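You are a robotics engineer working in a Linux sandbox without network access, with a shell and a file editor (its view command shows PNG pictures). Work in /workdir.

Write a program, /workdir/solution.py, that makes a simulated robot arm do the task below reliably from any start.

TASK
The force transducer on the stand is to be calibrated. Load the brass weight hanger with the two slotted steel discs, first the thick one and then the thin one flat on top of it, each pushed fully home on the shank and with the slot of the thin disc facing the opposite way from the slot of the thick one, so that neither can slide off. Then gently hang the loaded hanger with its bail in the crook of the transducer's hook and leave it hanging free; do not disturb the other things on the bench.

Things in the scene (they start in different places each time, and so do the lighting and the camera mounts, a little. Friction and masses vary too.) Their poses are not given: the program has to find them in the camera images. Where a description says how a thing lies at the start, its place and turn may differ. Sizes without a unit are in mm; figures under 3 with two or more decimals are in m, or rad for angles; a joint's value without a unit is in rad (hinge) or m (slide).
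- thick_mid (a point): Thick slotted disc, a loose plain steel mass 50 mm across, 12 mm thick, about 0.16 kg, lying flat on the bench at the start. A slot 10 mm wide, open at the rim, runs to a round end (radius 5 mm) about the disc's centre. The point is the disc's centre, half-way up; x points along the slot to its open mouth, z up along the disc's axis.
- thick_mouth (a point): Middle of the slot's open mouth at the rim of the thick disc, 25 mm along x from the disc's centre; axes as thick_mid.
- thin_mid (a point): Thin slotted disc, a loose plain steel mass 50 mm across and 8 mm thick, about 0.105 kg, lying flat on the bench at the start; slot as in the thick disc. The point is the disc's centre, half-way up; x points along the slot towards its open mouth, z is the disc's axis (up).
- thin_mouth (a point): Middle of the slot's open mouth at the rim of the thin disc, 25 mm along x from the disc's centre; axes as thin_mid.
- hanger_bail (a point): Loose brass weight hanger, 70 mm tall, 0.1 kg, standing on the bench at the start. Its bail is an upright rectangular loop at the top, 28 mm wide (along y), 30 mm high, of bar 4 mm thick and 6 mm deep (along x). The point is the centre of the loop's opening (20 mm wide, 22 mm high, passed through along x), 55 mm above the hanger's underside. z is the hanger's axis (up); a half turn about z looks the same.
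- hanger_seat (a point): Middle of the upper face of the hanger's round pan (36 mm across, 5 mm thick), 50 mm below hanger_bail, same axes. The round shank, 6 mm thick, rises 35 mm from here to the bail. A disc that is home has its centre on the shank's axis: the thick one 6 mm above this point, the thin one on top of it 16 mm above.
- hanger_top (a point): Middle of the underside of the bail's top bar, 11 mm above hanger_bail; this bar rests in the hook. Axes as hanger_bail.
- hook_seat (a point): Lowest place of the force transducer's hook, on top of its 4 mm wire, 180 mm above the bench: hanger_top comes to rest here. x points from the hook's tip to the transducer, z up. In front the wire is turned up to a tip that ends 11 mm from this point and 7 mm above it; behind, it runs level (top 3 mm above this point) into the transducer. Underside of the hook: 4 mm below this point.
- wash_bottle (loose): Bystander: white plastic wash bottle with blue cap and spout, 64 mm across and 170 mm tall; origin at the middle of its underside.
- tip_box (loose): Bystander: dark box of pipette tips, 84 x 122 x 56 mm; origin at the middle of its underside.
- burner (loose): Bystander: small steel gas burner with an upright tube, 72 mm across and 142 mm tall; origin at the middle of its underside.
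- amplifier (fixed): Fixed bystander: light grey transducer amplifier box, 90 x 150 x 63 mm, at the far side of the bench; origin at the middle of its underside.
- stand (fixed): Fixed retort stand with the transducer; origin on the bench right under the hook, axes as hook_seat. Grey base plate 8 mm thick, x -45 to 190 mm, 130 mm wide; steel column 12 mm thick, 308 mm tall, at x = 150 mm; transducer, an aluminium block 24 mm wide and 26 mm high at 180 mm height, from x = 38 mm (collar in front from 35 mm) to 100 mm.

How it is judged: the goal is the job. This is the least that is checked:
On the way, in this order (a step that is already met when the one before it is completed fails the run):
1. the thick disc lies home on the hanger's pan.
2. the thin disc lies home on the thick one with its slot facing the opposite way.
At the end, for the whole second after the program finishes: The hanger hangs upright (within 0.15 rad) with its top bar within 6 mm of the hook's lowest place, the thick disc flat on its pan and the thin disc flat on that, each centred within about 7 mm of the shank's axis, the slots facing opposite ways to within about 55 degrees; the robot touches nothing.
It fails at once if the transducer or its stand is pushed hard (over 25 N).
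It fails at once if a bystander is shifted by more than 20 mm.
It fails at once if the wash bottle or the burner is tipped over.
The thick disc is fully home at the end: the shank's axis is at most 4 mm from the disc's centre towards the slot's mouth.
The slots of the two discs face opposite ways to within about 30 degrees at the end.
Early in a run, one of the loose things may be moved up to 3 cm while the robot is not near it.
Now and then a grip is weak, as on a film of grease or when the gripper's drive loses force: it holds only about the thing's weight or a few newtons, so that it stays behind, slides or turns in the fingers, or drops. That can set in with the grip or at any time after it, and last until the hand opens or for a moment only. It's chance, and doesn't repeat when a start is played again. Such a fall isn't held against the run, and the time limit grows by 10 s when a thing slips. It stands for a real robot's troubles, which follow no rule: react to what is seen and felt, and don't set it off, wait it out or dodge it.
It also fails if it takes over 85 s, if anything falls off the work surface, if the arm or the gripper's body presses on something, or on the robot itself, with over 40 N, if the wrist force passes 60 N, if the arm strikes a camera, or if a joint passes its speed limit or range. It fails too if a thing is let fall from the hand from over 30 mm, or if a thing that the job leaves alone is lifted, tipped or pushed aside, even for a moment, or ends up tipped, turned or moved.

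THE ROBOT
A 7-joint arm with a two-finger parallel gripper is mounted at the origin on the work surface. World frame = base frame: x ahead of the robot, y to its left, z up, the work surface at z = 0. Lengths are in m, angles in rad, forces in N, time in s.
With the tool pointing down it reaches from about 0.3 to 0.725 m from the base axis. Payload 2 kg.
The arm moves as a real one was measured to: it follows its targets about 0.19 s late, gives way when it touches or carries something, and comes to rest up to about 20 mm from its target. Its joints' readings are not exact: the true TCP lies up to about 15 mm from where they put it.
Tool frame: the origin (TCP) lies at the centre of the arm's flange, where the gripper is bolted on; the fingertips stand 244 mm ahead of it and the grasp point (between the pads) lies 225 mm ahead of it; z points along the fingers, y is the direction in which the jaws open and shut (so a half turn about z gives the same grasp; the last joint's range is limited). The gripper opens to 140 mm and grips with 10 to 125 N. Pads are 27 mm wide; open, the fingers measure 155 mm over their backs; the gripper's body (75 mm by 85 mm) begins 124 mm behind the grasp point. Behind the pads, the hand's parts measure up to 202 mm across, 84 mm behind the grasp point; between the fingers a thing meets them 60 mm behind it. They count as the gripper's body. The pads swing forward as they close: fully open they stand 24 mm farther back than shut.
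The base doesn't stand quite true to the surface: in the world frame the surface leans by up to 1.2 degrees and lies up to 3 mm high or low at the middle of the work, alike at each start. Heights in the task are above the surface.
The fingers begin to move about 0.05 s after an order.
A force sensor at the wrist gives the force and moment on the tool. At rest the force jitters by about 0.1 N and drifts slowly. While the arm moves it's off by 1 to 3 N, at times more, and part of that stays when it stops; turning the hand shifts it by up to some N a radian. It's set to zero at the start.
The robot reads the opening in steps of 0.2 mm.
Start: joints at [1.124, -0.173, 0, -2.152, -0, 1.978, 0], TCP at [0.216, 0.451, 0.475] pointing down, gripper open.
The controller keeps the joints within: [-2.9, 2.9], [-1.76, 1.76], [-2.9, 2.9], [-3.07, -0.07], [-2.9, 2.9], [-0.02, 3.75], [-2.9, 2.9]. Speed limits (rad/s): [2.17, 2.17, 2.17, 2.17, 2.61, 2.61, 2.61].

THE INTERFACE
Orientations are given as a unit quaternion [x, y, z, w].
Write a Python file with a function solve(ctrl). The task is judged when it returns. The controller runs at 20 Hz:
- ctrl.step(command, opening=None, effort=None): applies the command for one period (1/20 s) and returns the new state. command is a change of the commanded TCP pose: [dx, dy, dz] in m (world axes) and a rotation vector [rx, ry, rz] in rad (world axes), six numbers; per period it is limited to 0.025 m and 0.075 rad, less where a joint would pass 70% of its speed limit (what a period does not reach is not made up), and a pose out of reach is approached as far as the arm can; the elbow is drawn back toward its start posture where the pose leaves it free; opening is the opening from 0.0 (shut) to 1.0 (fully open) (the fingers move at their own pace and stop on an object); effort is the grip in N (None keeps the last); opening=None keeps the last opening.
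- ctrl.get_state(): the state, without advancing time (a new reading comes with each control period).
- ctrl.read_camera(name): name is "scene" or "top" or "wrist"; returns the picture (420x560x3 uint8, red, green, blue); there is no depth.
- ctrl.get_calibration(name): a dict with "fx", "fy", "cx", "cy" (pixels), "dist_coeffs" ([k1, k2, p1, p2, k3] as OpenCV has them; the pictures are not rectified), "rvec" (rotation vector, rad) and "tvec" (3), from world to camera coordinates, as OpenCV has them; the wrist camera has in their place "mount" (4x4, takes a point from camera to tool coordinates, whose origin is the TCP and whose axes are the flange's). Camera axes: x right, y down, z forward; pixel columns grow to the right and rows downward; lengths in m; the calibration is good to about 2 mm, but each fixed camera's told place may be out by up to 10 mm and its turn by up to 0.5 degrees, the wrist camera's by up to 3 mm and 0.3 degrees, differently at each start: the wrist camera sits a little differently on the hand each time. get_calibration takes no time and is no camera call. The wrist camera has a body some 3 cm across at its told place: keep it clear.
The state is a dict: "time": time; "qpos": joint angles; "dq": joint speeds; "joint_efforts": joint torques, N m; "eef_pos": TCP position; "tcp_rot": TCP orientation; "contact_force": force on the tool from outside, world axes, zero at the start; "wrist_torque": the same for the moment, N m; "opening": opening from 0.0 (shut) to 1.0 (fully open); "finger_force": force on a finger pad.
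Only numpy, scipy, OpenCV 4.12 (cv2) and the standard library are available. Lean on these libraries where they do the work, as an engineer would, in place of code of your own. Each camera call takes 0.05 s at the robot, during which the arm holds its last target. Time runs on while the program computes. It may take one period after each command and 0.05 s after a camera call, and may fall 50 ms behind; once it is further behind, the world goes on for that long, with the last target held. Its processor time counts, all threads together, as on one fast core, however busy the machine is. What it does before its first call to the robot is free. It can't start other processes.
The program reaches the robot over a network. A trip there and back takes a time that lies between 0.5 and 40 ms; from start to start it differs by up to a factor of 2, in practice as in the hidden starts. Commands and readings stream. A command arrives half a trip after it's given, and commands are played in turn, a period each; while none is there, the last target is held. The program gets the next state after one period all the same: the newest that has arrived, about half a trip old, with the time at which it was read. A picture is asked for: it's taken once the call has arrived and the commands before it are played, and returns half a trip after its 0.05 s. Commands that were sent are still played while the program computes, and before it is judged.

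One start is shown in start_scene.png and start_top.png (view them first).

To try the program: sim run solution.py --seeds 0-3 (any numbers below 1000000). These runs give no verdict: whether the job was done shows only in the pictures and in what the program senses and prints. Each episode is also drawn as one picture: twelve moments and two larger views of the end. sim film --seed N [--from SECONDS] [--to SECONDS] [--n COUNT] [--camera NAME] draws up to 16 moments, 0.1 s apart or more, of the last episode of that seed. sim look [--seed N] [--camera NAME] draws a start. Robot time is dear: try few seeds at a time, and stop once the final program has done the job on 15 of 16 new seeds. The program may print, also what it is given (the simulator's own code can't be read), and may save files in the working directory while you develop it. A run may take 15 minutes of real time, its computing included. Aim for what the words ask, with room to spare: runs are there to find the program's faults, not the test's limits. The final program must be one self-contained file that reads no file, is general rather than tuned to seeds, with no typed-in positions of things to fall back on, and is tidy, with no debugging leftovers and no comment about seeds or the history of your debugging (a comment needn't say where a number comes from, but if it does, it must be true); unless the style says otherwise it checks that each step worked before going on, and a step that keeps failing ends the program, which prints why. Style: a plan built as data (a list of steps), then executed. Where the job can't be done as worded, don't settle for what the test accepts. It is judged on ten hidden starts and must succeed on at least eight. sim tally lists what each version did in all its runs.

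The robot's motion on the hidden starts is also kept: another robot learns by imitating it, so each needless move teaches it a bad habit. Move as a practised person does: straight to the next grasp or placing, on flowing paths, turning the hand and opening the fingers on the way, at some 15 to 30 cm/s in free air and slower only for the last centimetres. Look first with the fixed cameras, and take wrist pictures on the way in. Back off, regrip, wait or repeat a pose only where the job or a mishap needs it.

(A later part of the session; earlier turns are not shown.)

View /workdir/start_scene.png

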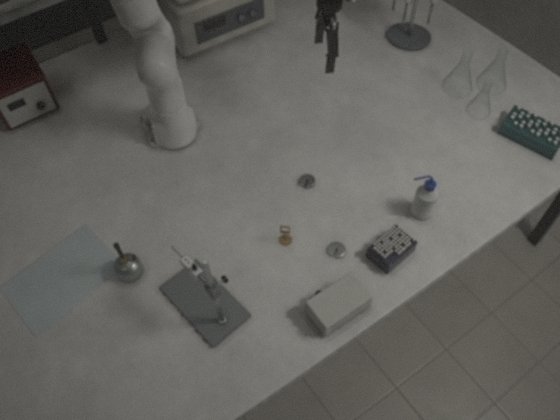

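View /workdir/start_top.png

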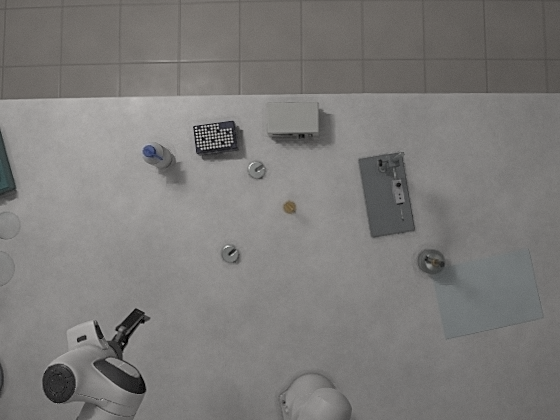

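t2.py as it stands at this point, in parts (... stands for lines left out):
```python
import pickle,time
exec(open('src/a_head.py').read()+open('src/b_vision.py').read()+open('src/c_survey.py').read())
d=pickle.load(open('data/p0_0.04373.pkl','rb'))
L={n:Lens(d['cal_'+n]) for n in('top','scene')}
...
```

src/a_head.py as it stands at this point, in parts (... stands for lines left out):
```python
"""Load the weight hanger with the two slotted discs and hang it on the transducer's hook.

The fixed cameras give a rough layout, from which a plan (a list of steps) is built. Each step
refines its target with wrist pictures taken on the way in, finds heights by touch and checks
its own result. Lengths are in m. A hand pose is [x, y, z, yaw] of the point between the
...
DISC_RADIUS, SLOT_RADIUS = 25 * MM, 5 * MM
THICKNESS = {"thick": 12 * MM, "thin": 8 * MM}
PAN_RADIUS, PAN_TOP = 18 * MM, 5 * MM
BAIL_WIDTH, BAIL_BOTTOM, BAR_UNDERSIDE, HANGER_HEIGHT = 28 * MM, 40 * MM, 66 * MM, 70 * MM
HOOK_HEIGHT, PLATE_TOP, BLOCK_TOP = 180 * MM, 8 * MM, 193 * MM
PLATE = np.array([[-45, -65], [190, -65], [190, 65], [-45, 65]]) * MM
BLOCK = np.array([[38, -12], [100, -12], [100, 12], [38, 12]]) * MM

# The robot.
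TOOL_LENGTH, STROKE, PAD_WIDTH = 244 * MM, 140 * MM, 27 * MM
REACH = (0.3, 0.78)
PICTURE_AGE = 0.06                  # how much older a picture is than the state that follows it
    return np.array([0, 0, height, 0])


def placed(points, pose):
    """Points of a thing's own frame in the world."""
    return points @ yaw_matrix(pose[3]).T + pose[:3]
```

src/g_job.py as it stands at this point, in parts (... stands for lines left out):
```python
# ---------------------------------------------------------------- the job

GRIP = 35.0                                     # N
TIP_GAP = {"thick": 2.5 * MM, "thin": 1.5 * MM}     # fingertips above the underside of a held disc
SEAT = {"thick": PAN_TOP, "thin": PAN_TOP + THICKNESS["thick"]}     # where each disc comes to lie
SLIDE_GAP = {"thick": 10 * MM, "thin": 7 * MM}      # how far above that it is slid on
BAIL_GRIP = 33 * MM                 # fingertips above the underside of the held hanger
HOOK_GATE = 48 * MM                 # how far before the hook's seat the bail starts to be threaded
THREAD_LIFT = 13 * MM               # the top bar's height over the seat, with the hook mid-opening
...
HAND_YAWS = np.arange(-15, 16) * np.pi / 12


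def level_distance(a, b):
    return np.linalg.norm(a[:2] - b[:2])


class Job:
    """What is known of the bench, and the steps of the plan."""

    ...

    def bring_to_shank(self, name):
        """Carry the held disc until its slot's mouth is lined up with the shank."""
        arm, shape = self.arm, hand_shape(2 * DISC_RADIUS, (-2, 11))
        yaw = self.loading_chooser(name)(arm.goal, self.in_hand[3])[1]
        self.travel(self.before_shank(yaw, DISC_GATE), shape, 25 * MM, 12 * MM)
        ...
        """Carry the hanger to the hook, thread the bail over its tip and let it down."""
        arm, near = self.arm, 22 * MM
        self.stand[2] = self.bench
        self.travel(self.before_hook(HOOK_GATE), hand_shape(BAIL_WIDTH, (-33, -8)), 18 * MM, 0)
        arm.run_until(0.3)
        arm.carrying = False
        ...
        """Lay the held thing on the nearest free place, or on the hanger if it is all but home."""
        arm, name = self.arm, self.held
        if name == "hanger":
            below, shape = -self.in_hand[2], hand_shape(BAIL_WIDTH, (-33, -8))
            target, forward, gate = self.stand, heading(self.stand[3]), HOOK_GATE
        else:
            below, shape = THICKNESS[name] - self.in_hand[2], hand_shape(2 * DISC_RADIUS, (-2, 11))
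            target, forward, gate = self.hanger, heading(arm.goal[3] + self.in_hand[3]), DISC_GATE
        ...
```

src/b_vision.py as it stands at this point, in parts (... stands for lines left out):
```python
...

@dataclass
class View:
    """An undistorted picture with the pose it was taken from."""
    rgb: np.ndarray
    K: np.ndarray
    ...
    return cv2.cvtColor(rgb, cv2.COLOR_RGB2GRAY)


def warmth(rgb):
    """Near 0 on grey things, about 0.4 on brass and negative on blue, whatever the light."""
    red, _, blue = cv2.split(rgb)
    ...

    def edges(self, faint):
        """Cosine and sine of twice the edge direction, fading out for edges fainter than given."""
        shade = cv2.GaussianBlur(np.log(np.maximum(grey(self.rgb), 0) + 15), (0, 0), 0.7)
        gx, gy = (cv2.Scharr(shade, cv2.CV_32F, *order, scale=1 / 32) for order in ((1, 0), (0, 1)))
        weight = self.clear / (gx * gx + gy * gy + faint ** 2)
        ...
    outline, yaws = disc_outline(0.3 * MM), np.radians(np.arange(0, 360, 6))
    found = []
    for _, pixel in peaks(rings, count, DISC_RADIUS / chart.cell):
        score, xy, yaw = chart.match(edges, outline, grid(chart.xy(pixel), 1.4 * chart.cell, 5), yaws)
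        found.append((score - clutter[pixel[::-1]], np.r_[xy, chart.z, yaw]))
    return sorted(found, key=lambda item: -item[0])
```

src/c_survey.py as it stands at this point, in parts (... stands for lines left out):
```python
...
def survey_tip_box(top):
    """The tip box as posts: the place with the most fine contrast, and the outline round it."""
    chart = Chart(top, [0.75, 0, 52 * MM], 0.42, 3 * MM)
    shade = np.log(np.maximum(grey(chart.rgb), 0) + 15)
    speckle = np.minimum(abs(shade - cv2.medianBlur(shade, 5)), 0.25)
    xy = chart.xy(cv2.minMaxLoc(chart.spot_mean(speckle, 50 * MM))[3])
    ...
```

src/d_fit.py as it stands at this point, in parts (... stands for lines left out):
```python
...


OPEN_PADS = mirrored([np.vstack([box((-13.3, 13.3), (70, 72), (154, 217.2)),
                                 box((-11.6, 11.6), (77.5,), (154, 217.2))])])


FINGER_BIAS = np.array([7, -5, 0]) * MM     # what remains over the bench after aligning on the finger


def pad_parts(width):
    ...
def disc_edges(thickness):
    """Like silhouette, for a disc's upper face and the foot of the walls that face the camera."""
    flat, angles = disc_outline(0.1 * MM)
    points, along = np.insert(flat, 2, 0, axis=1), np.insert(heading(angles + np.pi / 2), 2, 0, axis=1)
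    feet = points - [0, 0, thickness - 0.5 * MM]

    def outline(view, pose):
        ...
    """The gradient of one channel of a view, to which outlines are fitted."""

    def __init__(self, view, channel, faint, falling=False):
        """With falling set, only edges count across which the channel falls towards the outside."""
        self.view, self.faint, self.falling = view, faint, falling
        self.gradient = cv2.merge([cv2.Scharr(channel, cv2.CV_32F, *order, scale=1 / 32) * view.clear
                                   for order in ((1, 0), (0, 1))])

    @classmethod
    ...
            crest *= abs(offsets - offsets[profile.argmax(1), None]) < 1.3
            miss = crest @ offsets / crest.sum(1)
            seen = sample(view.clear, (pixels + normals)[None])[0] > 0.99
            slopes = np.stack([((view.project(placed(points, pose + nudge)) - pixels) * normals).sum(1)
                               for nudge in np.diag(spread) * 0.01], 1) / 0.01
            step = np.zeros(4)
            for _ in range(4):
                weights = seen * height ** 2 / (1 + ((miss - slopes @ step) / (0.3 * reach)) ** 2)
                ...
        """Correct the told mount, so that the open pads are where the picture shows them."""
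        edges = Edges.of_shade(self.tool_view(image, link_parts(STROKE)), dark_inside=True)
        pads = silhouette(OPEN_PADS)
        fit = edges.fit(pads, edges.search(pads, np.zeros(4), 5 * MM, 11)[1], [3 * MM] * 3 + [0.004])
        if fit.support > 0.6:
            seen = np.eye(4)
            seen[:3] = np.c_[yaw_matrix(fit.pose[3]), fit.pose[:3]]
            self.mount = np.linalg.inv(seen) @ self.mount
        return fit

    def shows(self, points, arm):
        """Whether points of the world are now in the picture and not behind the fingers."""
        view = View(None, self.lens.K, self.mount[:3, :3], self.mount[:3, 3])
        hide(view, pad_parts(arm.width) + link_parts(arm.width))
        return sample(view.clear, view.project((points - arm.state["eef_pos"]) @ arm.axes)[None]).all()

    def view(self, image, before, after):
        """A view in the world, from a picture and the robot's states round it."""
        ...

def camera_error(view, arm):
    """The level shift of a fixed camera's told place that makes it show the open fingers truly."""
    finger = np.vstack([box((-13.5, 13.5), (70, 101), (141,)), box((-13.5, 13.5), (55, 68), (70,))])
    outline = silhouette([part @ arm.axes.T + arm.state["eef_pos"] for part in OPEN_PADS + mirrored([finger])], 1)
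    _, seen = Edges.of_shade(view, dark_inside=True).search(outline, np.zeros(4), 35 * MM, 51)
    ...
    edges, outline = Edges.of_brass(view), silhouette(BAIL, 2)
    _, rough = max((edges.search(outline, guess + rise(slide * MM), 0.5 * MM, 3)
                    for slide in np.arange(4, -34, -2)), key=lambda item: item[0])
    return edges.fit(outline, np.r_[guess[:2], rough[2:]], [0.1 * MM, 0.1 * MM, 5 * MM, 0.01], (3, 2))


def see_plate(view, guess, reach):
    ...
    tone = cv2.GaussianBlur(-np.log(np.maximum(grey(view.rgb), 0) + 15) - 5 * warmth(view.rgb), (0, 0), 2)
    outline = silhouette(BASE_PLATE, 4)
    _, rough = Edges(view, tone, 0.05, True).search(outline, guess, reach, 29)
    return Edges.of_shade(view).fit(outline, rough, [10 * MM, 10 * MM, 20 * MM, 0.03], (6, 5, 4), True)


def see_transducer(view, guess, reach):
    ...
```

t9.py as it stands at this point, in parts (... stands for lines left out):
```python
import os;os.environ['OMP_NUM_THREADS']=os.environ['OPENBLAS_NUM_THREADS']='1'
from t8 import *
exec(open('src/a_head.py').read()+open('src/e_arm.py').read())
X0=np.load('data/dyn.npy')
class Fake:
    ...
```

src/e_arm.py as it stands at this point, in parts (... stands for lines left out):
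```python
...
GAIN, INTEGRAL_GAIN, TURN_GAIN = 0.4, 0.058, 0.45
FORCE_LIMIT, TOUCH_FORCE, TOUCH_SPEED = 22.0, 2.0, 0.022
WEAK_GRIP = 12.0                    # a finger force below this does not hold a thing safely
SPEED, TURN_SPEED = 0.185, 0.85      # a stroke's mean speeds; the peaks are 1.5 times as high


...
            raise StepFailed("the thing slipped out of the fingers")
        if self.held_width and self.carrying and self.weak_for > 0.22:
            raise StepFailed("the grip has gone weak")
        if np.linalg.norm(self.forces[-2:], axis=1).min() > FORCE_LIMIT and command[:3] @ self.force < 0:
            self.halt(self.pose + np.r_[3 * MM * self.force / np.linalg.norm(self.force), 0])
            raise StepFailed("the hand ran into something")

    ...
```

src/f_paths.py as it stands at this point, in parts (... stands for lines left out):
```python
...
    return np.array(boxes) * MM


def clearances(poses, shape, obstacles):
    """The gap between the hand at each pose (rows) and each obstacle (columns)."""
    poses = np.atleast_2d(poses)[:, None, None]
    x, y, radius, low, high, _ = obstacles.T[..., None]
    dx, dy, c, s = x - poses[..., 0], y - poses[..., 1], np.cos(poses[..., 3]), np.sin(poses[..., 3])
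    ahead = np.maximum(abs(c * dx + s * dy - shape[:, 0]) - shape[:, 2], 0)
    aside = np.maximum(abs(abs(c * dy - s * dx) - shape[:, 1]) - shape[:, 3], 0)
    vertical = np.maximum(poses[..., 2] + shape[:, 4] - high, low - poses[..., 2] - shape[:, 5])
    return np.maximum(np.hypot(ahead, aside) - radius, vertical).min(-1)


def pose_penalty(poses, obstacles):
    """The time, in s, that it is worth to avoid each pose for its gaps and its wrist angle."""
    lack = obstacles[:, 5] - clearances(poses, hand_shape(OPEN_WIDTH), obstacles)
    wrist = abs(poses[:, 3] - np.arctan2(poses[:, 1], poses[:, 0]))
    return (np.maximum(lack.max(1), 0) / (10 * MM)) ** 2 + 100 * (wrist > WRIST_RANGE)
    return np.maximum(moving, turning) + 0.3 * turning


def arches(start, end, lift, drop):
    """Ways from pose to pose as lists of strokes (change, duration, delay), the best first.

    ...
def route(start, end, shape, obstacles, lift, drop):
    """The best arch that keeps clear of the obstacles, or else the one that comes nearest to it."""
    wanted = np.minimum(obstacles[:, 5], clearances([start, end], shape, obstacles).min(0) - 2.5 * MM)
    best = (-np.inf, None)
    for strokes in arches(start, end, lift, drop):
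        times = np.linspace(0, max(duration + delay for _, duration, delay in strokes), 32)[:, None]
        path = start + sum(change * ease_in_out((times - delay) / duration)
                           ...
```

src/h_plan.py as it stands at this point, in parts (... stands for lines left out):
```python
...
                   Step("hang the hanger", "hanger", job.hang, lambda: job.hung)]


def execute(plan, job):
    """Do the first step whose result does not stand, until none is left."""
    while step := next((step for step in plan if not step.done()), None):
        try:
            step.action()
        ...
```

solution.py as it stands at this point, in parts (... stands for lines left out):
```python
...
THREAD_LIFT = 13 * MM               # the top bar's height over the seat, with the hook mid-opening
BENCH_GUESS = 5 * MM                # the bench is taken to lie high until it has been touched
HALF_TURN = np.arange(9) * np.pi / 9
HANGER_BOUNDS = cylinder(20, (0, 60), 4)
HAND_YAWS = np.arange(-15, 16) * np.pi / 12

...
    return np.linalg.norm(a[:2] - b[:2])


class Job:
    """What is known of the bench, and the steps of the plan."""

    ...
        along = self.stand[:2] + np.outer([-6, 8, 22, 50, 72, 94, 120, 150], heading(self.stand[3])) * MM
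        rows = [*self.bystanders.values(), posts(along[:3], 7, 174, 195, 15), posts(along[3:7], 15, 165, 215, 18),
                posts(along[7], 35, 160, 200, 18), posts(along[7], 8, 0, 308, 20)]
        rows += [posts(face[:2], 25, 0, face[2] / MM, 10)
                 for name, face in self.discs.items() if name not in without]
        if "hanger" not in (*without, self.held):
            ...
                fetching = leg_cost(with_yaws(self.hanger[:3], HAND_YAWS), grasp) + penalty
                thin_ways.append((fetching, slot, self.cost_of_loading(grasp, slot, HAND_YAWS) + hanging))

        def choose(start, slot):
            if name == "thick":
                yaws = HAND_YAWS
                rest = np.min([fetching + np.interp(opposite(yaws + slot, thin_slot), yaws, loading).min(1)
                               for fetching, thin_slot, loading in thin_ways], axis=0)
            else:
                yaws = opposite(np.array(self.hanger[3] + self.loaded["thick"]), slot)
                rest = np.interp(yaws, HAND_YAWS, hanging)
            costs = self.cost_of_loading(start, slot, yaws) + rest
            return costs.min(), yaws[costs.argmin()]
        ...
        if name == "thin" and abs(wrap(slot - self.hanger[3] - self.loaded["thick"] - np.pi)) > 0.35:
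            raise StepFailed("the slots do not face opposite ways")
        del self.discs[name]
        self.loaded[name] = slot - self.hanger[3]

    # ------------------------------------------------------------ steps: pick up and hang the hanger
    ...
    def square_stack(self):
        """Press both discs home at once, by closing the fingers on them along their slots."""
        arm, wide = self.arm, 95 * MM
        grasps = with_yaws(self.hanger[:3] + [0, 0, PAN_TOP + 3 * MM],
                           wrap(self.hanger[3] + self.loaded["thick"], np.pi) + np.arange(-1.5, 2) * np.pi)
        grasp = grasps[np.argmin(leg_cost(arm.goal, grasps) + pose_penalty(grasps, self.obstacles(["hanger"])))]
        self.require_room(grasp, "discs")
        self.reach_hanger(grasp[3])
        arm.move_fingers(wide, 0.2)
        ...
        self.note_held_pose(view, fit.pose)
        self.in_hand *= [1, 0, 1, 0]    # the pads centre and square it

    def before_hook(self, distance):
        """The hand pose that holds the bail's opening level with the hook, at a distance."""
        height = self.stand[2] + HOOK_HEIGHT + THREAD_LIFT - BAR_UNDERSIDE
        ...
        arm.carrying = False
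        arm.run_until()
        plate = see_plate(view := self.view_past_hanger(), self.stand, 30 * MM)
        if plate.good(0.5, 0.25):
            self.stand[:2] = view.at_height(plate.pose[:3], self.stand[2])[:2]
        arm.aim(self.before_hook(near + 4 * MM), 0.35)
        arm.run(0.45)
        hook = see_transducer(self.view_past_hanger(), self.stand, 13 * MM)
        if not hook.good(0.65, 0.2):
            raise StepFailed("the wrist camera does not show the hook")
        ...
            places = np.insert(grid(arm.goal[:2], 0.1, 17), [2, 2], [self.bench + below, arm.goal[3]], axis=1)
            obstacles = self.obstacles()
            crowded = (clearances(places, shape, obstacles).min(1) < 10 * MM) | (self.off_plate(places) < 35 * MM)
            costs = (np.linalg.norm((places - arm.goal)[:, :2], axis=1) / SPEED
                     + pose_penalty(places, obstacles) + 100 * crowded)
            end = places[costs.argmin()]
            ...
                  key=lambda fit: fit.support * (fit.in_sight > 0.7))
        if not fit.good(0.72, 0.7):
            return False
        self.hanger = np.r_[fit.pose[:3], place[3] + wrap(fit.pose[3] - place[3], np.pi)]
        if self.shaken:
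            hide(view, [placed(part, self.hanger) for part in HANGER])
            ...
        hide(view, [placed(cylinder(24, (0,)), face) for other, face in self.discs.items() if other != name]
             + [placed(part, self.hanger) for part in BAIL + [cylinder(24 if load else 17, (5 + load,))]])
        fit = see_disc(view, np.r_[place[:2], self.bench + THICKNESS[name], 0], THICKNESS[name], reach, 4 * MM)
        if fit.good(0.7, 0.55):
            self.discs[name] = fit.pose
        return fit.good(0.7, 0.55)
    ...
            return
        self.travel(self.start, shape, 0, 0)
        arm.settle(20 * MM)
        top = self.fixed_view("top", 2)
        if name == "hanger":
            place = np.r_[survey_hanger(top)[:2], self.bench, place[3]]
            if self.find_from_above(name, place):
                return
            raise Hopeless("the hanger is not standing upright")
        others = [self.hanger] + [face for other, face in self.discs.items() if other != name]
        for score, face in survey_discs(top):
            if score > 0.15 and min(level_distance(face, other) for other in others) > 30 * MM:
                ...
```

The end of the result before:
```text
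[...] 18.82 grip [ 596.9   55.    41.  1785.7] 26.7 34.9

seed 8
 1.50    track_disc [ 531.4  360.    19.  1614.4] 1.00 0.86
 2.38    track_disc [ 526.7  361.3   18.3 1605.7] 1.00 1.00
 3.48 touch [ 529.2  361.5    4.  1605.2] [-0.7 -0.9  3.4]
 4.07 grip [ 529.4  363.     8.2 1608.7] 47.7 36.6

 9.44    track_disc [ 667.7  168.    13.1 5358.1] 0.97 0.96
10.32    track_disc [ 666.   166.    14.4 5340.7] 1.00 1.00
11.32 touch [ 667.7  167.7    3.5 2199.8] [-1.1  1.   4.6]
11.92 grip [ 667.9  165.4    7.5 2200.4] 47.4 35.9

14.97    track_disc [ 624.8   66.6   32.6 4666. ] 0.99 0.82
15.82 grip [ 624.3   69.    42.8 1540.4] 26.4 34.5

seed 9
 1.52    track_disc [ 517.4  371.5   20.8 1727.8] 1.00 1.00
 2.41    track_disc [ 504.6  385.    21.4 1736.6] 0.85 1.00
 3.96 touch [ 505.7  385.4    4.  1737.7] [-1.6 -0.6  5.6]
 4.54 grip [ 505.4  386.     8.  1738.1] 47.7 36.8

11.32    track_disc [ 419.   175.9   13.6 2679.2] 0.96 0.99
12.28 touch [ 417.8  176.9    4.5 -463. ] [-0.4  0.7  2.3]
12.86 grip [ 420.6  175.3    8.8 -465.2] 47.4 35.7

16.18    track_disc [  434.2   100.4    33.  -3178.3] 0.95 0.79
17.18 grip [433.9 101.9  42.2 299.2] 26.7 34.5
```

```bash
cd /workdir && cat ed.py; python3 -c "import black" ; python3 -c "import pyflakes"; awk 'length>100{print FILENAME":"FNR": "$0}' src/*.py | wc -l; awk 'length>105{print FILENAME":"FNR": "$0}' src/*.py; for s in 5 6 7 8 9; do python3 - <<E
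import pickle
D=pickle.load(open('data/s$s.pkl','rb'))
print('\n'.join(t for t in D['txt'] if 'plate' in t or 'transd' in t));print([t for t in D['txt'] if 'survey' in t][0][-40:]);print()
E
done; cat show.py
```

```text
def edit(p,*pairs):
    p='/workdir/'+p;s=open(p).read()
    for a,b in pairs:
        if isinstance(a,tuple):
            i=s.index(a[0]);j=s.index(a[1],i) if a[1] else len(s);s=s[:i]+b+s[j:]
        else:
            assert a in s,a
            s=s.replace(a,b)
    open(p,'w').write(s)
57
src/d_fit.py:230:     outline = silhouette([part @ arm.axes.T + arm.state["eef_pos"] for part in OPEN_PADS + mirrored([finger])], 1)
src/d_fit.py:242:     shade, clear = (sample(image, pixels).reshape(xy.shape[:3]) for image in (grey(view.rgb), view.clear))
src/d_fit.py:301:     tone = cv2.GaussianBlur(-np.log(np.maximum(grey(view.rgb), 0) + 15) - 5 * warmth(view.rgb), (0, 0), 2)
src/f_paths.py:59:             yield [(rise(lift), 0.45, 0), (across, t_both, 0.2), (climb, t_climb, 0.2 + t_both - margin - t_climb)]
src/f_paths.py:60:     for top in max(start[2] + lift, end[2] + drop) + np.array([0, 15, 30, 45, 60, 80, 110, 150, 200]) * MM:
src/f_paths.py:66:             ways.append((total + 5 * top - 0.1 * ease, [(up, rising, 0), (across, t_across, early * t_up),
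src/g_job.py:124:         rows = [*self.bystanders.values(), posts(along[:3], 7, 174, 195, 15), posts(along[3:7], 15, 165, 215, 18),
src/g_job.py:145:         if clearances(grasp, hand_shape(OPEN_WIDTH), self.obstacles(("hanger", *THICKNESS))).min() < -8 * MM:
src/g_job.py:160:         onward = leg_cost(grasps, self.stand) + pose_penalty(grasps, self.obstacles(("hanger", *THICKNESS)))
src/g_job.py:172:                 thin_ways.append((fetching, slot, self.cost_of_loading(grasp, slot, HAND_YAWS) + hanging))
src/g_job.py:177:                 rest = np.min([fetching + np.interp(opposite(yaws + slot, thin_slot), yaws, loading).min(1)
src/g_job.py:206:         cues = np.subtract(*(thickness_cues(top, scene, face, aslant - hanger) for face in (first, second)))
src/g_job.py:231:             if not self.comes_in_sight(placed(cylinder(30, (0,), 6), face), earliest, latest) and earliest:
src/g_job.py:307:             if not self.hanger_seen and self.comes_in_sight(placed(HANGER_BOUNDS, self.hanger), earliest, latest):
src/g_job.py:373:             self.travel(np.r_[self.hanger[:3], yaw] + rise(HANGER_HEIGHT + 10 * MM), hand_shape(OPEN_WIDTH), 0, 0)
src/g_job.py:383:                            wrap(self.hanger[3] + self.loaded["thick"], np.pi) + np.arange(-1.5, 2) * np.pi)
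src/g_job.py:384:         grasp = grasps[np.argmin(leg_cost(arm.goal, grasps) + pose_penalty(grasps, self.obstacles(["hanger"])))]
src/g_job.py:426:         return self.hand_for(np.r_[self.stand[:2] - distance * heading(self.stand[3]), height, self.stand[3]])
src/g_job.py:510:             places = np.insert(grid(arm.goal[:2], 0.1, 17), [2, 2], [self.bench + below, arm.goal[3]], axis=1)
src/g_job.py:512:             crowded = (clearances(places, shape, obstacles).min(1) < 10 * MM) | (self.off_plate(places) < 35 * MM)
src/g_job.py:527:         fit = max(see_hanger(view, guess, 40 * MM, MM, HALF_TURN), see_bail(view, guess, 22 * MM, HALF_TURN),
src/g_job.py:549:         hide(view, [placed(cylinder(24, (0,)), face) for other, face in self.discs.items() if other != name]
src/g_job.py:550:              + [placed(part, self.hanger) for part in BAIL + [cylinder(24 if load else 17, (5 + load,))]])
src/g_job.py:551:         fit = see_disc(view, np.r_[place[:2], self.bench + THICKNESS[name], 0], THICKNESS[name], reach, 4 * MM)
src/g_job.py:560:         self.travel(lookouts[pose_penalty(lookouts, self.obstacles()).argmin()], hand_shape(OPEN_WIDTH), 0, 0)
src/h_plan.py:22:     return plan + [Step("pick up the hanger", "hanger", job.pick_hanger, lambda: job.held == "hanger" or job.hung),
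20.31    see_plate [ 649.2 -162.4    1.5 -114.8] 0.62 0.28
20.86    see_transducer [ 648.3 -160.9    7.9 -133.1] 0.84 0.39
5.  311.3] [ 646.6 -155.9    0.  -132.6]

20.38    see_plate [ 543.4 -237.8   -0.3 -286.4] 0.98 0.24
20.91    see_transducer [ 539.9 -233.4    9.3 -276.5] 0.78 0.55
.    -5.2] [ 549.7 -226.8    0.  -275.8]

21.59    see_plate [ 561.1 -122.4   -2.9  362.2] 0.80 0.56
22.12    see_transducer [ 558.  -118.6    7.2  376.1] 0.92 0.32
.  1749.8] [ 564.1 -109.7    0.   377. ]

18.79    see_plate [ 504.4 -202.9   -1.7 -193.1] 0.74 0.35
19.33    see_transducer [ 502.4 -199.     7.6 -216.7] 0.97 0.29
.  1443.2] [ 503.7 -194.9    0.  -216.4]

19.30    see_plate [ 660.1 -137.9    4.3 -133.6] 1.00 0.25
19.83    see_transducer [ 659.6 -135.     8.1 -119.6] 0.92 0.41
5.  355.1] [ 661.5 -132.9    0.  -118.7]

from lib import *
import sys
def load(s):
    D=pickle.load(open(f'data/s{s}.pkl','rb'));W=WristCamera(D['cal']['wrist']);W.calibrate(D['pics'][0][1]);return D,W
def fview(D,W,f):
    v=W.view(*D['pics'][f[1]][1:]);v.clear=np.float32(np.unpackbits(f[6]).reshape(420,560));return v
O=dict(track_disc=disc_edges(.001),see_held_bail=silhouette(BAIL),see_hanger=silhouette(HANGER),see_bail=silhouette(BAIL),see_plate=silhouette(BASE_PLATE),see_transducer=silhouette(TRANSDUCER))
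if __name__=='__main__':
    D,W=load(sys.argv[1]);t0,t1=map(float,(sys.argv[2:]+[0,99][len(sys.argv)-2:]));print('\n'.join(t for t in D['txt'] if t0<=float(t[:5])<=t1));T=[]
    for f in D['fits']:
        t=D['pics'][f[1]][3]['time'];big=f[0]=='see_plate'
        if t0<=t<=t1:T.append(tile(fview(D,W,f),O[f[0]],f[3],140 if big else 70,1 if big else 2,'%.1f %s %.2f'%(t,f[0][4:],f[4])))
    sheet(T,6)
Traceback (most recent call last):
  File "<string>", line 1, in <module>
    import black
ModuleNotFoundError: No module named 'black'
```

```bash
cd /workdir && python3 -m pyflakes solution.py; cat > t21.py <<'E'
from show import *
rng=np.random.default_rng(0)
for s in range(10):
    D,W=load(s)
    for f in D['fits']:
        if f[0]!='see_transducer':continue
        try:v=fview(D,W,f)
        except Exception as e: print(s,e);continue
        for reach in(13,20):
            E=[];S=[];t=time.process_time()
            for k in range(25):
                g=f[3].copy();g[:2]+=rng.uniform(-1,1,2)*(reach-1)*MM
                r=see_transducer(v,g,reach*MM);E.append(level_distance(r.pose,f[3])*1e3);S.append(r.support)
            E=np.array(E);S=np.array(S);print(s,reach,'%.2f'%f[4],'maxerr %.1f'%E.max(),'minsup %.2f'%S.min(),(E>1.5).sum(),'%.3f'%((time.process_time()-t)/25))
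        # outside the reach
        S=[]
        for k in range(20):
            g=f[3].copy();g[:2]+=heading(rng.uniform(0,7))*32*MM;r=see_transducer(v,g,20*MM)
            if level_distance(r.pose,f[3])>2*MM:S.append(r.support*(r.in_sight>.2))
        print('   false support %.2f'%max(S))
E
python3 t21.py
```

```text
0 13 0.81 maxerr 0.6 minsup 0.75 0 0.018
0 20 0.81 maxerr 1.0 minsup 0.74 0 0.030
   false support 0.87
0 13 0.89 maxerr 0.8 minsup 0.84 0 0.014
0 20 0.89 maxerr 1.1 minsup 0.84 0 0.026
   false support 0.81
1 13 0.86 maxerr 2.1 minsup 0.84 2 0.015
1 20 0.86 maxerr 1.5 minsup 0.86 1 0.026
   false support 0.89
1 13 0.94 maxerr 0.1 minsup 0.94 0 0.014
1 20 0.94 maxerr 0.1 minsup 0.94 0 0.025
   false support 0.93
2 13 0.91 maxerr 1.1 minsup 0.91 0 0.014
2 20 0.91 maxerr 1.0 minsup 0.90 0 0.025
   false support 0.81
2 13 0.95 maxerr 0.9 minsup 0.88 0 0.014
2 20 0.95 maxerr 0.6 minsup 0.88 0 0.024
   false support 0.79
3 13 0.89 maxerr 0.3 minsup 0.82 0 0.014
3 20 0.89 maxerr 0.4 minsup 0.84 0 0.025
   false support 0.84
3 13 0.93 maxerr 0.2 minsup 0.92 0 0.014
3 20 0.93 maxerr 0.2 minsup 0.92 0 0.026
   false support 0.88
4 13 0.67 maxerr 22.9 minsup 0.36 24 0.016
4 20 0.67 maxerr 23.0 minsup 0.34 24 0.027
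   false support 0.66
4 13 0.75 maxerr 8.4 minsup 0.68 12 0.015
4 20 0.75 maxerr 7.6 minsup 0.68 12 0.027
   false support 0.91
5 13 0.84 maxerr 0.9 minsup 0.81 0 0.014
5 20 0.84 maxerr 0.9 minsup 0.83 0 0.024
   false support 0.89
6 13 0.78 maxerr 0.6 minsup 0.71 0 0.015
6 20 0.78 maxerr 1.0 minsup 0.69 0 0.025
   false support 0.68
7 13 0.92 maxerr 0.4 minsup 0.91 0 0.015
7 20 0.92 maxerr 1.0 minsup 0.87 0 0.026
   false support 0.95
8 13 0.97 maxerr 1.1 minsup 0.84 0 0.015
8 20 0.97 maxerr 9.9 minsup 0.58 2 0.025
   false support 0.69
9 13 0.92 maxerr 1.4 minsup 0.87 0 0.015
9 20 0.92 maxerr 1.3 minsup 0.87 0 0.027
   false support 0.87
```

```bash
cd /workdir && cp -r src src_v9 && cat > e3.py <<'E'
from ed import edit
edit('src/a_head.py',
("BAIL_WIDTH, BAIL_BOTTOM, BAR_UNDERSIDE, HANGER_HEIGHT = 28 * MM, 40 * MM, 66 * MM, 70 * MM","BAIL_WIDTH, BAR_UNDERSIDE, HANGER_HEIGHT = 28 * MM, 66 * MM, 70 * MM"),
("TOOL_LENGTH, STROKE, PAD_WIDTH = 244 * MM, 140 * MM, 27 * MM","TOOL_LENGTH, STROKE = 244 * MM, 140 * MM"),
(("The fixed cameras give",'"""\nimport'),"""The job is a plan, a list of steps. The first finds the rough layout with the fixed cameras. Each
of the others refines its target with wrist pictures taken on the way in, finds heights by touch
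and checks its own result.

Lengths are in m. A hand pose is [x, y, z, yaw] of the point between the shut fingertips, with
the tool pointing down; the pose of a thing is [x, y, z, yaw] too.
"""),
("def placed(points, pose):","def level_distance(a, b):\n    return np.linalg.norm(a[:2] - b[:2])\n\n\ndef placed(points, pose):"))
edit('src/b_vision.py',
('''    """An undistorted picture with the pose it was taken from."""''','''    """An undistorted picture, the pose it was taken from, and which pixels are clear to use."""'''),
("def warmth(rgb):",'''def log_shade(rgb):
    """Brightness on a scale on which contrasts are alike in light and in shadow."""
    return np.log(np.maximum(grey(rgb), 0) + 15)


def warmth(rgb):'''),
("np.log(np.maximum(grey(self.rgb), 0) + 15)","log_shade(self.rgb)"),
("        score, xy, yaw = chart.match(edges, outline, grid(chart.xy(pixel), 1.4 * chart.cell, 5), yaws)",
"        places = grid(chart.xy(pixel), 1.4 * chart.cell, 5)\n        score, xy, yaw = chart.match(edges, outline, places, yaws)"))
edit('src/c_survey.py',("np.log(np.maximum(grey(chart.rgb), 0) + 15)","log_shade(chart.rgb)"))
edit('src/d_fit.py',
("np.log(np.maximum(grey(view.rgb), 0) + 15)","log_shade(view.rgb)"),
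(("BAIL = [","HANGER ="),"""BAIL = [box((-2.8, 2.8), (-13.8, 13.8), (40.2, 43.8)), box((-2.8, 2.8), (-13.8, -10.2), (42, 68)),
        box((-2.8, 2.8), (-13.8, 13.8), (66.2, 69.8)), box((-2.8, 2.8), (10.2, 13.8), (42, 68))]
"""),
("""(154, 217.2))])])


FINGER_BIAS = np.array([7, -5, 0]) * MM     # what remains over the bench after aligning on the finger
""","""(154, 217.2))])])
OPEN_LINKS = mirrored([np.vstack([box((-13.5, 13.5), (70, 101), (141,)),
                                  box((-13.5, 13.5), (55, 68), (70,))])])
FINGER_BIAS = np.array([7, -5, 0]) * MM     # error left over the bench after aligning on the hand
"""),
("""    points, along = np.insert(flat, 2, 0, axis=1), np.insert(heading(angles + np.pi / 2), 2, 0, axis=1)
""","""    points = np.insert(flat, 2, 0, axis=1)
    along = np.insert(heading(angles + np.pi / 2), 2, 0, axis=1)
"""),
('"""With falling set, only edges count across which the channel falls towards the outside."""','"""With falling set, only edges count across which the channel falls outwards."""'),
("""        self.gradient = cv2.merge([cv2.Scharr(channel, cv2.CV_32F, *order, scale=1 / 32) * view.clear
                                   for order in ((1, 0), (0, 1))])""",
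"""        slopes = [cv2.Scharr(channel, cv2.CV_32F, dx, 1 - dx, scale=1 / 32) for dx in (1, 0)]
        self.gradient = cv2.merge([slope * view.clear for slope in slopes])"""),
("""            slopes = np.stack([((view.project(placed(points, pose + nudge)) - pixels) * normals).sum(1)
                               for nudge in np.diag(spread) * 0.01], 1) / 0.01
""","""            nudged = [view.project(placed(points, pose + 0.01 * row)) for row in np.diag(spread)]
            slopes = ((nudged - pixels) * normals).sum(2).T / 0.01
"""),
("""        fit = edges.fit(pads, edges.search(pads, np.zeros(4), 5 * MM, 11)[1], [3 * MM] * 3 + [0.004])
""","""        _, rough = edges.search(pads, np.zeros(4), 5 * MM, 11)
        fit = edges.fit(pads, rough, [3 * MM, 3 * MM, 3 * MM, 0.004])
"""),
("@ self.mount\n        return fit\n","@ self.mount\n"),
("""        return sample(view.clear, view.project((points - arm.state["eef_pos"]) @ arm.axes)[None]).all()
""","""        pixels = view.project((points - arm.state["eef_pos"]) @ arm.axes)
        return sample(view.clear, pixels[None]).all()
"""),
(("    finger = np.vstack","    _, seen ="),"""    fingers = [part @ arm.axes.T + arm.state["eef_pos"] for part in OPEN_PADS + OPEN_LINKS]
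    outline = silhouette(fingers, 1)
"""),
(("    shade, clear = (sample","    steps ="),"""    shade, clear = (sample(image, pixels).reshape(xy.shape[:3])
                    for image in (grey(view.rgb), view.clear))
"""),
("""    return edges.fit(outline, np.r_[guess[:2], rough[2:]], [0.1 * MM, 0.1 * MM, 5 * MM, 0.01], (3, 2))
""","""    rough[:2] = guess[:2]
    return edges.fit(outline, rough, [0.1 * MM, 0.1 * MM, 5 * MM, 0.01], (3, 2))
"""),
("""    return Edges.of_shade(view).fit(outline, rough, [10 * MM, 10 * MM, 20 * MM, 0.03], (6, 5, 4), True)
""","""    spread = [10 * MM, 10 * MM, 20 * MM, 0.03]
    return Edges.of_shade(view).fit(outline, rough, spread, (6, 5, 4), plain=True)
"""))
edit('src/e_arm.py',
("0.185, 0.85      #","0.185, 0.85     #"),
("""        if np.linalg.norm(self.forces[-2:], axis=1).min() > FORCE_LIMIT and command[:3] @ self.force < 0:
""","""        pressing = np.linalg.norm(self.forces[-2:], axis=1).min() > FORCE_LIMIT
        if pressing and command[:3] @ self.force < 0:
"""),
("""f"the fingers closed to {self.width / MM:.0f} mm, not {width / MM:.0f} mm\"""","""f"the grip is {self.width / MM:.0f} mm wide, not {width / MM:.0f} mm\""""))
edit('src/f_paths.py',
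(("    poses = np.atleast_2d","    ahead ="),"""    hand_x, hand_y, hand_z, yaw = np.atleast_2d(poses).T[..., None, None]
    x, y, radius, low, high, _ = obstacles.T[..., None]
    dx, dy, c, s = x - hand_x, y - hand_y, np.cos(yaw), np.sin(yaw)
"""),
("poses[..., 2] + shape[:, 4] - high, low - poses[..., 2] - shape[:, 5]","hand_z + shape[:, 4] - high, low - hand_z - shape[:, 5]"),
("def clearances(","""EMPTY_HAND = hand_shape(OPEN_WIDTH)
HAND_WITH_DISC = hand_shape(2 * DISC_RADIUS, (-2, 11))
HAND_WITH_HANGER = hand_shape(BAIL_WIDTH, (-33, -8))


def clearances("""),
("clearances(poses, hand_shape(OPEN_WIDTH), obstacles)","clearances(poses, EMPTY_HAND, obstacles)"),
(("def arches(","    best = (-np.inf"),'''def ramps(start, end, lift):
    """Ways up to a high place as lists of strokes (change, duration, delay), the best first.

    They stay low for the first part of the way, and may swing out to arrive from in front.
    """
    across, climb = (end - start) * [1, 1, 0, 1], rise(end[2] - start[2] - lift)
    t_climb = stroke_time(climb)
    for bow, margin in itertools.product((0, 25 * MM, 50 * MM), (0.1, 0.3, 0.5)):
        t_both = max(1.1 * stroke_time(across), t_climb + margin) + bow / SPEED
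        swing = np.r_[bow * heading(end[3]), 0, 0]
        yield [(rise(lift), 0.45, 0), (across, t_both, 0.2),
               (climb, t_climb, 0.2 + t_both - margin - t_climb),
               (-swing, 0.6 * t_both, 0.2), (swing, 0.4 * t_both + 0.1, 0.2 + 0.6 * t_both)]


def arches(start, end, lift, drop):
    """Like ramps, for ways that rise by at least lift and come down by at least drop."""
    across = (end - start) * [1, 1, 0, 1]
    t_across, lowest_top, ways = stroke_time(across), max(start[2] + lift, end[2] + drop), []
    for top in lowest_top + np.array([0, 15, 30, 45, 60, 80, 110, 150, 200]) * MM:
        up, down = rise(top - start[2]), rise(end[2] - top)
        t_up, t_down = (stroke_time(c) if abs(c[2]) > MM else PERIOD for c in (up, down))
        eases = (0.5, 0) if up[2] > MM else (0.75, 0.5, 0)
        for early, late, ease in itertools.product((0.3, 0.55, 0.85), (0.3, 0.55, 0.85), eases):
            total = max(early * t_up + t_across + late * t_down, t_up + t_down)
            rising, sinking = max(t_up, ease * total), max(t_down, ease * total)
            strokes = [(up, rising, 0), (across, t_across, early * t_up),
                       (down, sinking, total - sinking)]
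            ways.append((total + 5 * top - 0.1 * ease, strokes))
    for _, strokes in sorted(ways, key=lambda way: way[0]):
        yield strokes


def route(start, end, shape, obstacles, lift, drop):
    """The best way that keeps clear of the obstacles, or else the one that comes nearest to it."""
    at_ends = clearances([start, end], shape, obstacles).min(0)
    wanted = np.minimum(obstacles[:, 5], at_ends - 2.5 * MM)
    climbs = ramps(start, end, lift) if end[2] - start[2] - lift > 50 * MM else ()
'''),
("    for strokes in arches(start, end, lift, drop):","    for strokes in itertools.chain(climbs, arches(start, end, lift, drop)):"))
edit('src/h_plan.py',
(("    return plan + [","\n\ndef execute"),'''    plan += [Step("pick up the hanger", "hanger", job.pick_hanger,
                  lambda: job.held == "hanger" or job.hung),
             Step("hang the hanger", "hanger", job.hang, lambda: job.hung)]
    return plan
'''))
edit('src/g_job.py',
("def level_distance(a, b):\n    return np.linalg.norm(a[:2] - b[:2])\n\n\n",""),
("hand_shape(OPEN_WIDTH)","EMPTY_HAND"),("hand_shape(2 * DISC_RADIUS, (-2, 11))","HAND_WITH_DISC"),("hand_shape(BAIL_WIDTH, (-33, -8))","HAND_WITH_HANGER"),
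('self.obstacles(("hanger", *THICKNESS))','self.obstacles(LOOSE_PARTS)'),
(("GRIP = 35.0","BAIL_GRIP ="),'''LOOSE_PARTS = ("hanger", *THICKNESS)
# For each disc: the fingertips' height above its underside, the height at which it comes to lie
# on the hanger, and how far above that it is slid on.
TIP_GAP = {"thick": 2.5 * MM, "thin": 1.5 * MM}
SEAT = {"thick": PAN_TOP, "thin": PAN_TOP + THICKNESS["thick"]}
SLIDE_GAP = {"thick": 10 * MM, "thin": 7 * MM}
GRIP = 35.0                         # N
'''))
E
python3 e3.py; awk 'length>100{print FILENAME":"FNR": "$0}' src/*.py
```

```text
src/e_arm.py:145:         """How far the flange's target must lead the wanted pose for the fingertips to keep to it."""
src/f_paths.py:15:              (0, 0, 19, 66 + 0.55 * half, 78, 145), (0, 0, 38, 58, 145, 170), (0, 0, 40, 43, 170, 244),
src/g_job.py:30:         self.loaded = {}                # the slot's turn against the bail, for each disc that is home
src/g_job.py:32:         self.shaken = False             # whether the loaded hanger has fallen, which loosens the discs
src/g_job.py:98:             fit = see_hanger(view, self.hanger, reach, 5 * MM if self.bench is None else 0.2 * MM, yaws)
src/g_job.py:101:         self.hanger = np.r_[fit.pose[:3], self.hanger[3] + wrap(fit.pose[3] - self.hanger[3], np.pi)]
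src/g_job.py:122:         along = self.stand[:2] + np.outer([-6, 8, 22, 50, 72, 94, 120, 150], heading(self.stand[3])) * MM
src/g_job.py:123:         rows = [*self.bystanders.values(), posts(along[:3], 7, 174, 195, 15), posts(along[3:7], 15, 165, 215, 18),
src/g_job.py:140:         for change, duration, delay in route(self.arm.goal, end, shape, self.obstacles(), lift, drop):
src/g_job.py:156:         """For each turn of the hand over the hanger, the cost of each grasp of the bail; the grasps."""
src/g_job.py:169:             for grasp, slot, penalty in zip(*disc_grasps(self.discs["thin"], self.obstacles(THICKNESS))):
src/g_job.py:171:                 thin_ways.append((fetching, slot, self.cost_of_loading(grasp, slot, HAND_YAWS) + hanging))
src/g_job.py:176:                 rest = np.min([fetching + np.interp(opposite(yaws + slot, thin_slot), yaws, loading).min(1)
src/g_job.py:205:         cues = np.subtract(*(thickness_cues(top, scene, face, aslant - hanger) for face in (first, second)))
src/g_job.py:230:             if not self.comes_in_sight(placed(cylinder(30, (0,), 6), face), earliest, latest) and earliest:
src/g_job.py:306:             if not self.hanger_seen and self.comes_in_sight(placed(HANGER_BOUNDS, self.hanger), earliest, latest):
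src/g_job.py:338:         self.hanger[2] += np.clip(felt, -3 * MM, 2 * MM) / 2    # the disc may have slid down a little
src/g_job.py:360:         if name == "thin" and abs(wrap(slot - self.hanger[3] - self.loaded["thick"] - np.pi)) > 0.35:
src/g_job.py:365:     # ------------------------------------------------------------ steps: pick up and hang the hanger
src/g_job.py:372:             self.travel(np.r_[self.hanger[:3], yaw] + rise(HANGER_HEIGHT + 10 * MM), EMPTY_HAND, 0, 0)
src/g_job.py:382:                            wrap(self.hanger[3] + self.loaded["thick"], np.pi) + np.arange(-1.5, 2) * np.pi)
src/g_job.py:383:         grasp = grasps[np.argmin(leg_cost(arm.goal, grasps) + pose_penalty(grasps, self.obstacles(["hanger"])))]
src/g_job.py:425:         return self.hand_for(np.r_[self.stand[:2] - distance * heading(self.stand[3]), height, self.stand[3]])
src/g_job.py:509:             places = np.insert(grid(arm.goal[:2], 0.1, 17), [2, 2], [self.bench + below, arm.goal[3]], axis=1)
src/g_job.py:511:             crowded = (clearances(places, shape, obstacles).min(1) < 10 * MM) | (self.off_plate(places) < 35 * MM)
src/g_job.py:526:         fit = max(see_hanger(view, guess, 40 * MM, MM, HALF_TURN), see_bail(view, guess, 22 * MM, HALF_TURN),
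src/g_job.py:548:         hide(view, [placed(cylinder(24, (0,)), face) for other, face in self.discs.items() if other != name]
src/g_job.py:549:              + [placed(part, self.hanger) for part in BAIL + [cylinder(24 if load else 17, (5 + load,))]])
src/g_job.py:550:         fit = see_disc(view, np.r_[place[:2], self.bench + THICKNESS[name], 0], THICKNESS[name], reach, 4 * MM)
src/g_job.py:564:         """Find a thing again: from where the hand is, from higher up, and then by the top camera."""
src/g_job.py:566:         if self.find_lost(name, place, self.wrist_view(), 80 * MM) or self.find_from_above(name, place):
src/g_job.py:611:             self.discs[name] = np.r_[place[:2], self.hanger[2] + SEAT[name] + THICKNESS[name], place[3]]
```

```bash
cd /workdir && cat > e4.py <<'E'
from ed import edit
edit('src/e_arm.py',("How far the flange's target must lead the wanted pose for the fingertips to keep to it.","How far the target must lead the wanted pose for the fingertips to keep to it."))
edit('src/f_paths.py',(""" (0, 0, 38, 58, 145, 170), (0, 0, 40, 43, 170, 244),
             (-74,""",""" (0, 0, 38, 58, 145, 170),
             (0, 0, 40, 43, 170, 244), (-74,"""))
edit('src/g_job.py',
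("# the slot's turn against the bail, for each disc that is home","# for each disc that is home, its slot's turn from the bail"),
("# whether the loaded hanger has fallen, which loosens the discs","# whether a fall of the hanger may have loosened the discs"),
("""            fit = see_hanger(view, self.hanger, reach, 5 * MM if self.bench is None else 0.2 * MM, yaws)
""","""            z_spread = 5 * MM if self.bench is None else 0.2 * MM
            fit = see_hanger(view, self.hanger, reach, z_spread, yaws)
"""),
("        self.hanger = np.r_[fit.pose[:3], self.hanger[3] + wrap(fit.pose[3] - self.hanger[3], np.pi)]","        self.hanger = half_turned_towards(fit.pose, self.hanger[3])"),
("        self.hanger = np.r_[fit.pose[:3], place[3] + wrap(fit.pose[3] - place[3], np.pi)]","        self.hanger = half_turned_towards(fit.pose, place[3])"),
("class Job:",'''def half_turned_towards(pose, yaw):
    """Of the poses that are half turns apart, the one nearest to a yaw."""
    return np.r_[pose[:3], yaw + wrap(pose[3] - yaw, np.pi)]


class Job:'''),
(("        along = self.stand[:2]","        rows += [posts(face"),'''        x = np.array([-6, 8, 22, 50, 72, 94, 120, 150]) * MM
        hook, block, column = np.split(self.stand[:2] + np.outer(x, heading(self.stand[3])), [3, 7])
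        rows = [*self.bystanders.values(),
                posts(hook, 7, 174, 195, 15), posts(block, 15, 165, 215, 18),
                posts(column, 35, 160, 200, 18), posts(column, 8, 0, 308, 20)]
'''),
("""        for change, duration, delay in route(self.arm.goal, end, shape, self.obstacles(), lift, drop):
            self.arm.shift(change, duration, delay)""","""        for stroke in route(self.arm.goal, end, shape, self.obstacles(), lift, drop):
            self.arm.shift(*stroke)"""),
("For each turn of the hand over the hanger, the cost of each grasp of the bail; the grasps.","The costs of the bail's grasps (columns) from turns of the hand (rows); the grasps."),
(("            for grasp, slot, penalty in zip(*disc_grasps","        def choose"),'''            options = disc_grasps(self.discs["thin"], self.obstacles(THICKNESS))
            for grasp, slot, penalty in zip(*options):
                fetching = leg_cost(with_yaws(self.hanger[:3], HAND_YAWS), grasp) + penalty
                loading = self.cost_of_loading(grasp, slot, HAND_YAWS) + hanging
                thin_ways.append((fetching, slot, loading))

'''),
(("                rest = np.min([fetching","            else:\n                yaws = opp"),'''                rest = np.min(
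                    [fetching + np.interp(opposite(yaws + slot, thin_slot), yaws, loading).min(1)
                     for fetching, thin_slot, loading in thin_ways], axis=0)
'''),
("""aslant - hanger) for face in (first, second)))""","""aslant - hanger)
                             for face in (first, second)))"""),
("""            if not self.comes_in_sight(placed(cylinder(30, (0,), 6), face), earliest, latest) and earliest:
""","""            bounds = placed(DISC_BOUNDS, face)
            if not self.comes_in_sight(bounds, earliest, latest) and earliest:
"""),
("HANGER_BOUNDS = cylinder(20, (0, 60), 4)","DISC_BOUNDS, HANGER_BOUNDS = cylinder(30, (0,), 6), cylinder(20, (0, 60), 4)"),
("""            if not self.hanger_seen and self.comes_in_sight(placed(HANGER_BOUNDS, self.hanger), earliest, latest):
""","""            bounds = placed(HANGER_BOUNDS, self.hanger)
            if not self.hanger_seen and self.comes_in_sight(bounds, earliest, latest):
"""),
("""        self.hanger[2] += np.clip(felt, -3 * MM, 2 * MM) / 2    # the disc may have slid down a little
""","""        # The touch is trusted only in part, since the disc may have slid in the fingers.
        self.hanger[2] += np.clip(felt, -3 * MM, 2 * MM) / 2
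"""),
("""        if name == "thin" and abs(wrap(slot - self.hanger[3] - self.loaded["thick"] - np.pi)) > 0.35:
""","""        turn = slot - self.hanger[3]
        if name == "thin" and abs(wrap(turn - self.loaded["thick"] - np.pi)) > 0.35:
"""),
("self.loaded[name] = slot - self.hanger[3]","self.loaded[name] = turn"),
("# ------------------------------------------------------------ steps: pick up and hang the hanger","# ------------------------------------------------------------ step: pick up the hanger"),
("    def before_hook(","    # ------------------------------------------------------------ step: hang the hanger\n\n    def before_hook("),
("""            self.travel(np.r_[self.hanger[:3], yaw] + rise(HANGER_HEIGHT + 10 * MM), EMPTY_HAND, 0, 0)
""","""            above = np.r_[self.hanger[:3], yaw] + rise(HANGER_HEIGHT + 10 * MM)
            self.travel(above, EMPTY_HAND, 0, 0)
"""),
(("        grasps = with_yaws(self.hanger[:3] + [0, 0, PAN_TOP + 3","        self.require_room(grasp, \"discs"),'''        yaws = wrap(self.hanger[3] + self.loaded["thick"], np.pi) + np.arange(-1.5, 2) * np.pi
        grasps = with_yaws(self.hanger[:3] + [0, 0, PAN_TOP + 3 * MM], yaws)
        costs = leg_cost(arm.goal, grasps) + pose_penalty(grasps, self.obstacles(LOOSE_PARTS))
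        grasp = grasps[costs.argmin()]
'''),
("""        return self.hand_for(np.r_[self.stand[:2] - distance * heading(self.stand[3]), height, self.stand[3]])
""","""        xy = self.stand[:2] - distance * heading(self.stand[3])
        return self.hand_for(np.r_[xy, height, self.stand[3]])
"""),
("        if plate.good(0.5, 0.25):","        if plate.good(0.5, 0.25) or plate.good(0.85, 0.18):"),
("self.stand, 13 * MM)","self.stand, 16 * MM)"),
(("            places = np.insert(grid","            costs = (np.linalg"),'''            places = np.array([[*xy, self.bench + below, arm.goal[3]]
                               for xy in grid(arm.goal[:2], 0.1, 17)])
            obstacles = self.obstacles()
            crowded = clearances(places, shape, obstacles).min(1) < 10 * MM
            crowded |= self.off_plate(places) < 35 * MM
'''),
("""MM, HALF_TURN), see_bail(view, guess, 22 * MM, HALF_TURN),""","""MM, HALF_TURN),
                  see_bail(view, guess, 22 * MM, HALF_TURN),"""),
(("        hide(view, [placed(cylinder(24, (0,)), face)","        if fit.good(0.7, 0.55):"),'''        stack = cylinder(24 if load else 17, (5 + load,))
        hide(view, [placed(part, self.hanger) for part in BAIL + [stack]])
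        hide(view, [placed(cylinder(24, (0,)), face) for face in self.discs.values()])
        guess = np.r_[place[:2], self.bench + THICKNESS[name], 0]
        fit = see_disc(view, guess, THICKNESS[name], reach, 4 * MM)
'''),
(('        """Find a thing again: from',"        top = self.fixed_view(\"top\", 2)\n        if name"),'''        """Find a thing again: from where the hand is, from higher up, then by the top camera."""
        if (self.find_lost(name, place, self.wrist_view(), 80 * MM)
                or self.find_from_above(name, place)):
            return
        self.travel(self.start, EMPTY_HAND, 0, 0)
        self.arm.settle(20 * MM)
'''),
("[self.hanger] + [face for other, face in self.discs.items() if other != name]","[self.hanger, *self.discs.values()]"),
("""            self.discs[name] = np.r_[place[:2], self.hanger[2] + SEAT[name] + THICKNESS[name], place[3]]
""","""            height = self.hanger[2] + SEAT[name] + THICKNESS[name]
            self.discs[name] = np.r_[place[:2], height, place[3]]
"""))
E
python3 e4.py; tail -c 20 src/h_plan.py | xxd | tail -1; cat src/*.py > solution.py; awk 'length>100{print FILENAME":"FNR": "$0}' src/*.py; python3 -m pyflakes solution.py
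python3 - <<'E'
import re
s=open('/workdir/solution.py').read()
for n in set(re.findall(r'\b[A-Za-z_]{3,}\b',s)):
    if (n.isupper() or re.search(r'def '+n+r'\b',s)) and len(re.findall(r'\b'+n+r'\b',s))<2: print('once',n)
E
cat > t22.py <<'E'
from show import *
# replay fits and hanger routes on saved data
rows=[]
for s in range(1,10):
    D,W=load(s)
    if s>=5:
        E=[]
        for f in D['fits']:
            if D['pics'][f[1]][0]!='wrist' or f[0] in('see_plate',):continue
            r=globals()[f[0]](fview(D,W,f),*f[2]);E.append(level_distance(r.pose,f[3])*1e3)
        print(s,np.array(E))
    try:J=D['job'];g=[t for t in D['txt'] if ' grip ' in t and float(t.split(']')[1].split()[0])<30][0]
    except Exception as e: print(e);continue
    start=np.array(g[g.index('[')+1:g.index(']')].split(),float)*MM
    j=Job.__new__(Job);j.__dict__.update(J,discs={},held='hanger',in_hand=rise(-.033))
    if not isinstance(j.bystanders,dict):continue
    end=j.before_hook(HOOK_GATE);t0=time.process_time();S=route(start,end,HAND_WITH_HANGER,j.obstacles(),18*MM,0);t0=time.process_time()-t0
    T=np.arange(0,max(a+b for _,a,b in S)+.05,.05)[:,None];P=start+sum(c*ease_in_out((T-d)/u) for c,u,d in S)
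    print('  route',s,len(S),'bow',np.linalg.norm(S[-1][0][:2])*1e3,'T %.1f zmax %.0f vmax %.2f cpu %.3f'%(T[-1,0],P[:,2].max()*1e3,np.linalg.norm(np.diff(P[:,:3],axis=0),axis=1).max()/.05,t0), j.from_hook(start)*1e3)
E
python3 t22.py
```

```text
once INTER_CUBIC
once TM_CCORR
once WARP_INVERSE_MAP
5 [0. 0. 0. 0. 0. 0. 0. 0. 0. 0. 0. 0. 0. 0. 0. 0. 0. 0. 0. 0. 0. 0. 0. 0. 0. 0. 0. 0. 0.]
  route 5 5 bow 0.0 T 1.3 zmax 168 vmax 0.34 cpu 0.001 [-148.7  134.6]
6 [0. 0. 0. 0. 0. 0. 0. 0. 0. 0. 0. 0. 0. 0. 0. 0. 0. 0. 0. 0. 0. 0. 0. 0.]
  route 6 5 bow 0.0 T 1.2 zmax 169 vmax 0.29 cpu 0.001 [-109.1   79.1]
7 [0. 0. 0. 0. 0. 0. 0. 0. 0. 0. 0. 0. 0. 0. 0. 0. 0. 0. 0. 0. 0. 0. 0. 0. 0. 0.]
  route 7 3 bow 0.0 T 2.6 zmax 247 vmax 0.29 cpu 0.051 [101.3 151.1]
8 [0. 0. 0. 0. 0. 0. 0. 0. 0. 0. 0. 0. 0. 0. 0. 0. 0. 0. 0. 0. 0. 0. 0. 0. 0. 0. 0.]
  route 8 3 bow 0.0 T 3.0 zmax 248 vmax 0.29 cpu 0.052 [ 61.6 290.7]
9 [0. 0. 0. 0. 0. 0. 0. 0. 0. 0. 0. 0. 0. 0. 0. 0. 0. 0. 0. 0. 0. 0. 0. 0. 0. 0.]
  route 9 5 bow 0.0 T 2.1 zmax 168 vmax 0.30 cpu 0.001 [-251.7  211.1]
bash: xxd: command not found
```

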